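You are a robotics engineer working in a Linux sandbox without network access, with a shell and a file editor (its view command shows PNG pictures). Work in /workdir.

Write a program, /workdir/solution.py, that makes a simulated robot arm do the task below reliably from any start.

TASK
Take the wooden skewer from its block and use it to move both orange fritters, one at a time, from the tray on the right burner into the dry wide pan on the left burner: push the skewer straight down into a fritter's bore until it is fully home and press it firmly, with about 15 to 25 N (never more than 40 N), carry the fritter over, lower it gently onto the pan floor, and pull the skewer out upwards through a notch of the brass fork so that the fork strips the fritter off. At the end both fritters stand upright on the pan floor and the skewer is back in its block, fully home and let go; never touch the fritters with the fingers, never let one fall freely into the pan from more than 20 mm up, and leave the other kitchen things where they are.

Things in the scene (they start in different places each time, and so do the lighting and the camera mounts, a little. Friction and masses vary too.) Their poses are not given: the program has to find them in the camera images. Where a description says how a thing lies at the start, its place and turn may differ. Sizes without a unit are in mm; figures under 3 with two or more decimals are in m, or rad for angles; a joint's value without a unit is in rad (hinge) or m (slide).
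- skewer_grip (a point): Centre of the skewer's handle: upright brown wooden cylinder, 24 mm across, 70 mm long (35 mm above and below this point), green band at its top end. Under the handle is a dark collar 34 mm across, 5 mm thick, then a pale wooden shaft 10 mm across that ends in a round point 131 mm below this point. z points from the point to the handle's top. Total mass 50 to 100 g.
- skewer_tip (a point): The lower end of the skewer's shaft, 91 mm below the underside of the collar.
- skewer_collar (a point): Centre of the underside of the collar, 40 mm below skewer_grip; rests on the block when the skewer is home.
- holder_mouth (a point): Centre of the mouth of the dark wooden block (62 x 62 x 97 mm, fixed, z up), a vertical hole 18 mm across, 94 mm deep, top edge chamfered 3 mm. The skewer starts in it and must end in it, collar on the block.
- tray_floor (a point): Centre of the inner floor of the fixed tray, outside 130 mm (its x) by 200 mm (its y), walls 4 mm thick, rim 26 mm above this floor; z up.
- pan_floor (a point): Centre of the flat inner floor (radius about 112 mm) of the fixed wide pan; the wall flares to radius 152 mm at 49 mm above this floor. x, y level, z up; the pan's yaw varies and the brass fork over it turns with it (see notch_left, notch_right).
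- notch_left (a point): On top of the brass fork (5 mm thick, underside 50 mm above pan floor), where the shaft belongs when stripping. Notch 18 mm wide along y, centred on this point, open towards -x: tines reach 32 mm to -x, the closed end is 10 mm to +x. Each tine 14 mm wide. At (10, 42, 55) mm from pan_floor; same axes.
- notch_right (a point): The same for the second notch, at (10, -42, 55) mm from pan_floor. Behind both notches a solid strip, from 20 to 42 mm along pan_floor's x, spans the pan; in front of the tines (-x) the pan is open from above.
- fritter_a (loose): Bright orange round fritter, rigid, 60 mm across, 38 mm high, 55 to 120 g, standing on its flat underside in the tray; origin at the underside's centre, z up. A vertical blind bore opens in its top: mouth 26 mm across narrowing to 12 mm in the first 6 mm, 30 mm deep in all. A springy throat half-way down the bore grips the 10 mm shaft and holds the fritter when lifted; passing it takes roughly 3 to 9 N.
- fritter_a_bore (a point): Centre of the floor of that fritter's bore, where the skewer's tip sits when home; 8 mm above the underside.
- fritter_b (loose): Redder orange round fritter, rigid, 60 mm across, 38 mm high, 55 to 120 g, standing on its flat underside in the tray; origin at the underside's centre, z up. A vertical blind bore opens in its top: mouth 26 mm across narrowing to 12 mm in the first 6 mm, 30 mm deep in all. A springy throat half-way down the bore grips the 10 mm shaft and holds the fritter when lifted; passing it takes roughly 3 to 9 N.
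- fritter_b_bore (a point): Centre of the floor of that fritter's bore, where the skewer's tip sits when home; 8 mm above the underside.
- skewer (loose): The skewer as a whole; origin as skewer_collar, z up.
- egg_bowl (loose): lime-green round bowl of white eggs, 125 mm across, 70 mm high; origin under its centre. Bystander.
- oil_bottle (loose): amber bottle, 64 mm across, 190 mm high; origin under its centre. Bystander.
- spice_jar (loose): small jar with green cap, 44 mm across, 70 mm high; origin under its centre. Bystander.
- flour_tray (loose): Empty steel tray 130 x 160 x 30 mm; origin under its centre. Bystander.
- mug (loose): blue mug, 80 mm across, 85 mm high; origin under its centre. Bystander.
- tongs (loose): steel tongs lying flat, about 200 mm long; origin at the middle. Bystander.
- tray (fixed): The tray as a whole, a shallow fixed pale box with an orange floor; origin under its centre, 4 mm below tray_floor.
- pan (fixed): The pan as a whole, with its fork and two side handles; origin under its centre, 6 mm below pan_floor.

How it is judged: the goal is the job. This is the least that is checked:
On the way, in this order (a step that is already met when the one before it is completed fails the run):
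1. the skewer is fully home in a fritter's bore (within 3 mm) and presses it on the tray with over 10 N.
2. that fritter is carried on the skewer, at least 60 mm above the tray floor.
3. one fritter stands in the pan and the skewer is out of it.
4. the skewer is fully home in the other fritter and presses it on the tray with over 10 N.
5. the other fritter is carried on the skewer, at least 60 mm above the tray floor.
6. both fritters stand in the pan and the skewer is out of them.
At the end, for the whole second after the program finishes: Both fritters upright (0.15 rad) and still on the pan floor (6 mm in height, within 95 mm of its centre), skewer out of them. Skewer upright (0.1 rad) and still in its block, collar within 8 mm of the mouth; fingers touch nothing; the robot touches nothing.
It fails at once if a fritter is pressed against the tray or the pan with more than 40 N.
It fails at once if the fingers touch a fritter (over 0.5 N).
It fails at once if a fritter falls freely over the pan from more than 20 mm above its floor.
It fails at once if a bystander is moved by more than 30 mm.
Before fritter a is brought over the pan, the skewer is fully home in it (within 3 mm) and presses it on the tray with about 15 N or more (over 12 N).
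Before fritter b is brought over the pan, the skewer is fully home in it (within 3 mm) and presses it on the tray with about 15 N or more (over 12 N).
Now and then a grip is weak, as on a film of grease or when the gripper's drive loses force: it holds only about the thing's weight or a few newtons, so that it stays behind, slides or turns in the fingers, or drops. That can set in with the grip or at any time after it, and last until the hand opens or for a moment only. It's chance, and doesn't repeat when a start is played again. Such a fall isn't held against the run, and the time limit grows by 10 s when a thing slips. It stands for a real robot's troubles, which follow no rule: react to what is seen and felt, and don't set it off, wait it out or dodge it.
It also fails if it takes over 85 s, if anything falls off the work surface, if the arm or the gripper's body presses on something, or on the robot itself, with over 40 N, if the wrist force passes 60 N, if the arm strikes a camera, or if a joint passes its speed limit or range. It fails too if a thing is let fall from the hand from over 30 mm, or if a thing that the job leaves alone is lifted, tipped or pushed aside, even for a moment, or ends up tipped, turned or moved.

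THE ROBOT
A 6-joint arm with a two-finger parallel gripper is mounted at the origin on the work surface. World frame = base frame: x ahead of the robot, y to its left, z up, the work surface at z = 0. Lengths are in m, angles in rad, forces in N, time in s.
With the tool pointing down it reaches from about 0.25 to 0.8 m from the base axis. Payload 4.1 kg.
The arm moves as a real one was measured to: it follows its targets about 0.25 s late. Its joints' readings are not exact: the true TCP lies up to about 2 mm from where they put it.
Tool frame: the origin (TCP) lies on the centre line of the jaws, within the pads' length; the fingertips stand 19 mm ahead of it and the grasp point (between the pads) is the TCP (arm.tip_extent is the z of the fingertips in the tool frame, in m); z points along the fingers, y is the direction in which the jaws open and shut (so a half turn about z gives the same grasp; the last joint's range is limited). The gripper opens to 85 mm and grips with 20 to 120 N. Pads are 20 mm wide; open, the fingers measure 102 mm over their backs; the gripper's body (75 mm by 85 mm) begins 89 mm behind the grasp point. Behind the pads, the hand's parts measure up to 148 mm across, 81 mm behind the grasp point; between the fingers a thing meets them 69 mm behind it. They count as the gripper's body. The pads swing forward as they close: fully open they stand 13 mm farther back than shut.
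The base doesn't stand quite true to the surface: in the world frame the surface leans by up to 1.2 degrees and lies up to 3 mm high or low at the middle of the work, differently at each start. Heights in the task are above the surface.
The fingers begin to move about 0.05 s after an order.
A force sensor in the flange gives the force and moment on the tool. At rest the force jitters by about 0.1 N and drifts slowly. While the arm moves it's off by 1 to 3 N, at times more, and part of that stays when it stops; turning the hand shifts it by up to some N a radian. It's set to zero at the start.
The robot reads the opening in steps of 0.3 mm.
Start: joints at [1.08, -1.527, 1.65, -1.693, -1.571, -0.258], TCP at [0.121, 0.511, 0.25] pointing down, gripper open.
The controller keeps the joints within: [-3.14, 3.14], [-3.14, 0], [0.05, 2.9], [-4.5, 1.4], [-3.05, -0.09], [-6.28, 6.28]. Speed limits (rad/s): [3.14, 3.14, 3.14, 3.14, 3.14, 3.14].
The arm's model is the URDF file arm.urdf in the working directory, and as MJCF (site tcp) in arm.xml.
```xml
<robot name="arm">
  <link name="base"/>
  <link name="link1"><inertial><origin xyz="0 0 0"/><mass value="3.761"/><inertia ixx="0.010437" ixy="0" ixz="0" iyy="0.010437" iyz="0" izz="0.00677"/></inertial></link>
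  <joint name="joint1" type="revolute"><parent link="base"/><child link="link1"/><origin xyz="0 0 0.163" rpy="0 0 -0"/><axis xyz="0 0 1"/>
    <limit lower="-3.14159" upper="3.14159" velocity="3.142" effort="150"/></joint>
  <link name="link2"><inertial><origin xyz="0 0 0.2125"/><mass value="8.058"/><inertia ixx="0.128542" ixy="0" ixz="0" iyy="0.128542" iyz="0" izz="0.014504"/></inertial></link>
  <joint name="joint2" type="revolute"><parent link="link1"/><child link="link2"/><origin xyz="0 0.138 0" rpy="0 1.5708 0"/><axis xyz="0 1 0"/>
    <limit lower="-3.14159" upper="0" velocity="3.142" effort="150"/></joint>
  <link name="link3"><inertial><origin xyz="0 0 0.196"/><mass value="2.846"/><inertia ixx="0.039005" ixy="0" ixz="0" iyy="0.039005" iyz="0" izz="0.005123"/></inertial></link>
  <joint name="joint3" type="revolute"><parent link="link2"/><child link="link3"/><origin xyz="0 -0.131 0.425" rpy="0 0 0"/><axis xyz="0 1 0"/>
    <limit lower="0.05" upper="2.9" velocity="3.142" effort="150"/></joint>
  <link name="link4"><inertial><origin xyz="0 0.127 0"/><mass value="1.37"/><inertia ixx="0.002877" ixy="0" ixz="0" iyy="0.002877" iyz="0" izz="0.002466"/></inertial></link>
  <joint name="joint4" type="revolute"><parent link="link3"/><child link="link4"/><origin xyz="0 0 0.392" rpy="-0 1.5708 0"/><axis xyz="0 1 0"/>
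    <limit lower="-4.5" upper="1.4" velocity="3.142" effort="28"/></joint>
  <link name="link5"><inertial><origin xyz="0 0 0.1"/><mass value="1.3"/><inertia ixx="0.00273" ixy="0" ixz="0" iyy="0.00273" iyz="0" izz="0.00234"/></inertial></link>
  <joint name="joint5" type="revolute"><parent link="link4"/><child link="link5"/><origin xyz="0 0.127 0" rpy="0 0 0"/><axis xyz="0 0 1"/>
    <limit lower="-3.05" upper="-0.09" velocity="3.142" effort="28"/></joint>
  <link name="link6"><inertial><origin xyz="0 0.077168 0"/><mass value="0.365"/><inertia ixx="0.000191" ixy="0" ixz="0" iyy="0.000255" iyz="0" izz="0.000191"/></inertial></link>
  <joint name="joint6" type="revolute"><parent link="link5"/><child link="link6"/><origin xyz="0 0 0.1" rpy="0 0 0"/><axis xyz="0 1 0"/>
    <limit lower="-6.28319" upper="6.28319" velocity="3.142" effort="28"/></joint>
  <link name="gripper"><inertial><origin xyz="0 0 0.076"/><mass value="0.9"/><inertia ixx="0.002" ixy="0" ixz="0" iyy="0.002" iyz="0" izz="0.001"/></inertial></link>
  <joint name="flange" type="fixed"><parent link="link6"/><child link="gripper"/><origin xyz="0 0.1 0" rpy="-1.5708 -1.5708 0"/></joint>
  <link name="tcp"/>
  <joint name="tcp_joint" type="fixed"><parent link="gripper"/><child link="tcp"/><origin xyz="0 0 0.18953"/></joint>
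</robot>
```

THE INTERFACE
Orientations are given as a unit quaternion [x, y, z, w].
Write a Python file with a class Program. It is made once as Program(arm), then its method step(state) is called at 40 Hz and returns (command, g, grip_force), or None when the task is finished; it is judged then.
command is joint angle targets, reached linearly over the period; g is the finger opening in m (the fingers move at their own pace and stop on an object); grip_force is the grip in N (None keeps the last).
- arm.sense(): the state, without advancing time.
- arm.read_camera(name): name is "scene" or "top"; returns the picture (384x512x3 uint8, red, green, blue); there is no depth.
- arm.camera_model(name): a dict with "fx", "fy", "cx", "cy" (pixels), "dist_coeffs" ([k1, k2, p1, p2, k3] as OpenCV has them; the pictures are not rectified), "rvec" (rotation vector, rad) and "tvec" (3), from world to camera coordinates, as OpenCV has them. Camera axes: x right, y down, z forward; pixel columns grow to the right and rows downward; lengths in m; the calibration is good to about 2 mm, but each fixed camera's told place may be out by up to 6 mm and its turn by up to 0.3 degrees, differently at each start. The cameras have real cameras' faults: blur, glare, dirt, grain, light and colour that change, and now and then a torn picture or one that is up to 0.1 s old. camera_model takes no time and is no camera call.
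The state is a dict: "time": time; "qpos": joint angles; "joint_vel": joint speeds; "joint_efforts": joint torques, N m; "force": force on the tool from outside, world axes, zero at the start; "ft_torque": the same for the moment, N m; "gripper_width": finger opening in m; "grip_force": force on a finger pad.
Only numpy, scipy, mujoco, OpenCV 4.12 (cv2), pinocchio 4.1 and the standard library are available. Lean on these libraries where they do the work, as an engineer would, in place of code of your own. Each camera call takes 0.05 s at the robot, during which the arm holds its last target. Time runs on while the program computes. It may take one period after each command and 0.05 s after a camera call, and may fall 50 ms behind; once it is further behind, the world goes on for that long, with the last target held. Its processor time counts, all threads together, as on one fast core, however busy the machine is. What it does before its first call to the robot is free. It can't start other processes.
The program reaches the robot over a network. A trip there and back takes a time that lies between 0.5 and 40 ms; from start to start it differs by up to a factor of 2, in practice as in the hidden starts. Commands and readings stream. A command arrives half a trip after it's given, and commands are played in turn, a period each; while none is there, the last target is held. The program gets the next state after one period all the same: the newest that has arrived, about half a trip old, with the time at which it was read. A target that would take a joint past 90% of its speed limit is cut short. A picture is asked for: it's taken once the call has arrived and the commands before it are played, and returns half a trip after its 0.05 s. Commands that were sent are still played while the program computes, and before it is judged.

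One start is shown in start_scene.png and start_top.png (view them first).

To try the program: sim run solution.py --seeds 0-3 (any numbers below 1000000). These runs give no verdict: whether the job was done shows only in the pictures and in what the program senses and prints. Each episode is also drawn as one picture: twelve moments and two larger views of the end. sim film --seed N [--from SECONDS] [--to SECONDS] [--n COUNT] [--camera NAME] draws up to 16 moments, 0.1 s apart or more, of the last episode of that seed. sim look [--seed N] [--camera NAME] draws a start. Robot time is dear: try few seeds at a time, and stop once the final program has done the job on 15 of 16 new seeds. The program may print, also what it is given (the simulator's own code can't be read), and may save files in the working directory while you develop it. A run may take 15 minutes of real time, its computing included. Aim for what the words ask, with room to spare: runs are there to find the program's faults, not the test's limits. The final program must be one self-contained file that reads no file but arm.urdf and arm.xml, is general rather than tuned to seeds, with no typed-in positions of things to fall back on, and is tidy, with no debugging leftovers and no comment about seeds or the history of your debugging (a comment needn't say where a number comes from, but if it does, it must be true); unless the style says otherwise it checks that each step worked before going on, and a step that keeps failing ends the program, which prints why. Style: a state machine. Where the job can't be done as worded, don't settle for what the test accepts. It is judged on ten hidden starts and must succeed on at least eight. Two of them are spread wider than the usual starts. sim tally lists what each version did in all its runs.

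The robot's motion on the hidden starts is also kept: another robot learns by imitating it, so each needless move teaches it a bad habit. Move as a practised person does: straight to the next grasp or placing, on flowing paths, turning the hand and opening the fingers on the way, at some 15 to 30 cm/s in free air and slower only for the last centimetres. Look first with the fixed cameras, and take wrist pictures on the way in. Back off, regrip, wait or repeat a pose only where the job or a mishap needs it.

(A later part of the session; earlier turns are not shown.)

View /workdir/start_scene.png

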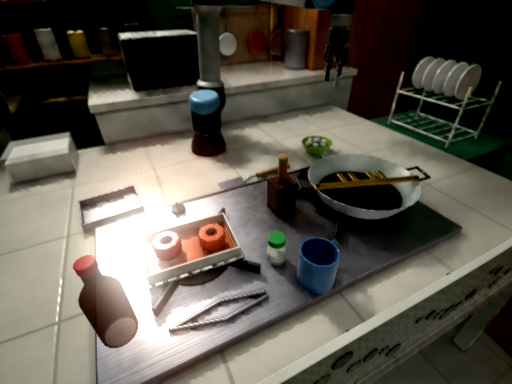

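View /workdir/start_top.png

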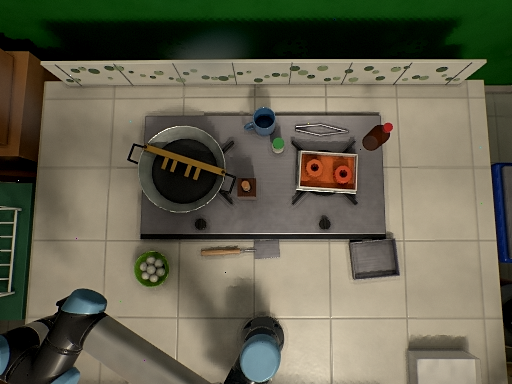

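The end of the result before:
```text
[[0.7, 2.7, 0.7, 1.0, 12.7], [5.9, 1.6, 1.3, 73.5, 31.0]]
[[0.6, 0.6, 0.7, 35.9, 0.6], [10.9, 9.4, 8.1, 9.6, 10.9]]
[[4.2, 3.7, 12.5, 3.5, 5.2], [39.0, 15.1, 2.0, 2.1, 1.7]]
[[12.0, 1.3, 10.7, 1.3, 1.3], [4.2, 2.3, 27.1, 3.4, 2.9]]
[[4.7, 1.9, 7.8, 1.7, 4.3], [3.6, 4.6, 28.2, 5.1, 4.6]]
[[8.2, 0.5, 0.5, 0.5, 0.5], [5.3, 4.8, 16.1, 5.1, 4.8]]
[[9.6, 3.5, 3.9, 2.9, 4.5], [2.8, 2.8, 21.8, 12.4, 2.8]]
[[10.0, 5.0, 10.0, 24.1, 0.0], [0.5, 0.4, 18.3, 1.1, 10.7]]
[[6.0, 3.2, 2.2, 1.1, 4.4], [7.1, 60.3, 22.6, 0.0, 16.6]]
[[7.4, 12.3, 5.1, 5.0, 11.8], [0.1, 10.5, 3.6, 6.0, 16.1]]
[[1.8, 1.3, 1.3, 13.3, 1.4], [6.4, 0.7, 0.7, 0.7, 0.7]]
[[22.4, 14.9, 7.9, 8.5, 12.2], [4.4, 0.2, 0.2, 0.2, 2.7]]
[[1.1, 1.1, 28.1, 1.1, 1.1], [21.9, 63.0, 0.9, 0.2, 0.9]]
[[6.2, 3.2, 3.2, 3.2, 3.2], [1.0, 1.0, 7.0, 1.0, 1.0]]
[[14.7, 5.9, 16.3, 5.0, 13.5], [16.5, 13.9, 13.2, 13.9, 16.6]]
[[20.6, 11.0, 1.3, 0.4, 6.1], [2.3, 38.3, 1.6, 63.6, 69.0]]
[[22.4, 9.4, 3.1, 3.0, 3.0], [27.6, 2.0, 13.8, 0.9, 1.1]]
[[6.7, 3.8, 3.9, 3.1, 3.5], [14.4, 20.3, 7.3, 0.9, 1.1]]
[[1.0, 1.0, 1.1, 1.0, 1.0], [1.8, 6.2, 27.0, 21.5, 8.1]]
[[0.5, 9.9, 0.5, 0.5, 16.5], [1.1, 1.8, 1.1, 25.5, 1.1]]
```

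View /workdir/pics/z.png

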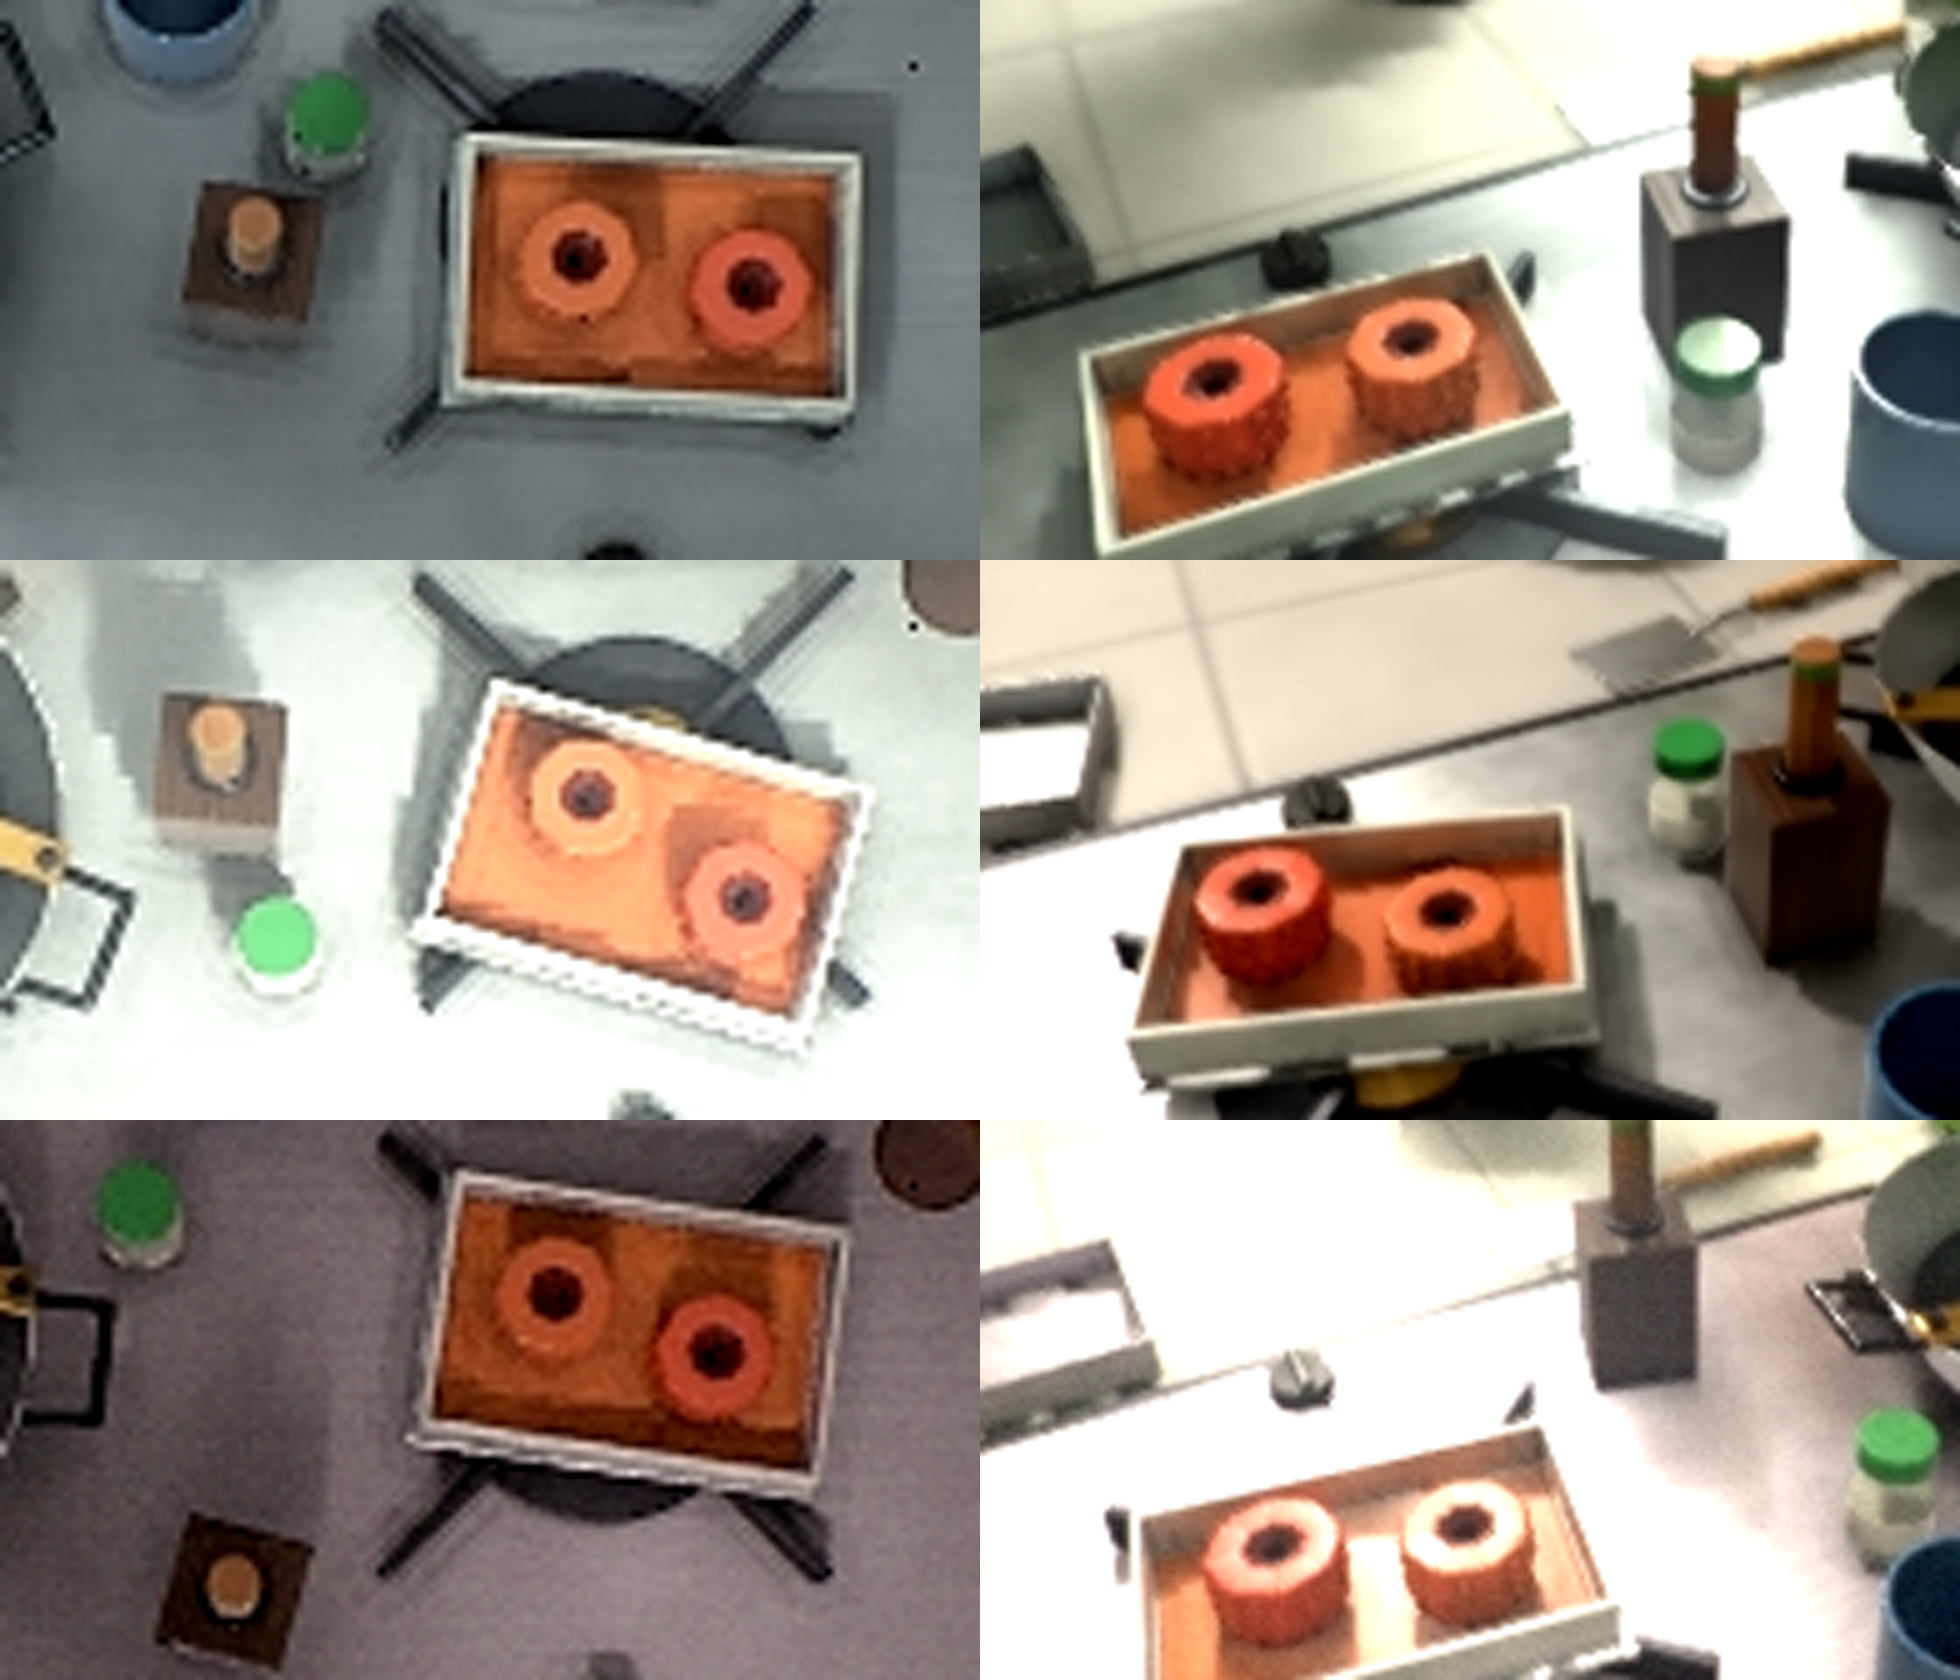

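```bash
cd /workdir; python -c "
import pickle,cv2,numpy as np
rows=[]
for i,n in ((0,'scene'),(15,'scene'),(8,'scene'),(1,'top'),(11,'top')):
    d=pickle.load(open(f'data/s{i}.pkl','rb'));rows.append(np.hstack([cv2.resize(x[...,::-1],None,fx=.78,fy=.78) for x in d['img'][n]]))
cv2.imwrite('pics/z.png',np.vstack(rows))"
```

View /workdir/pics/z.png

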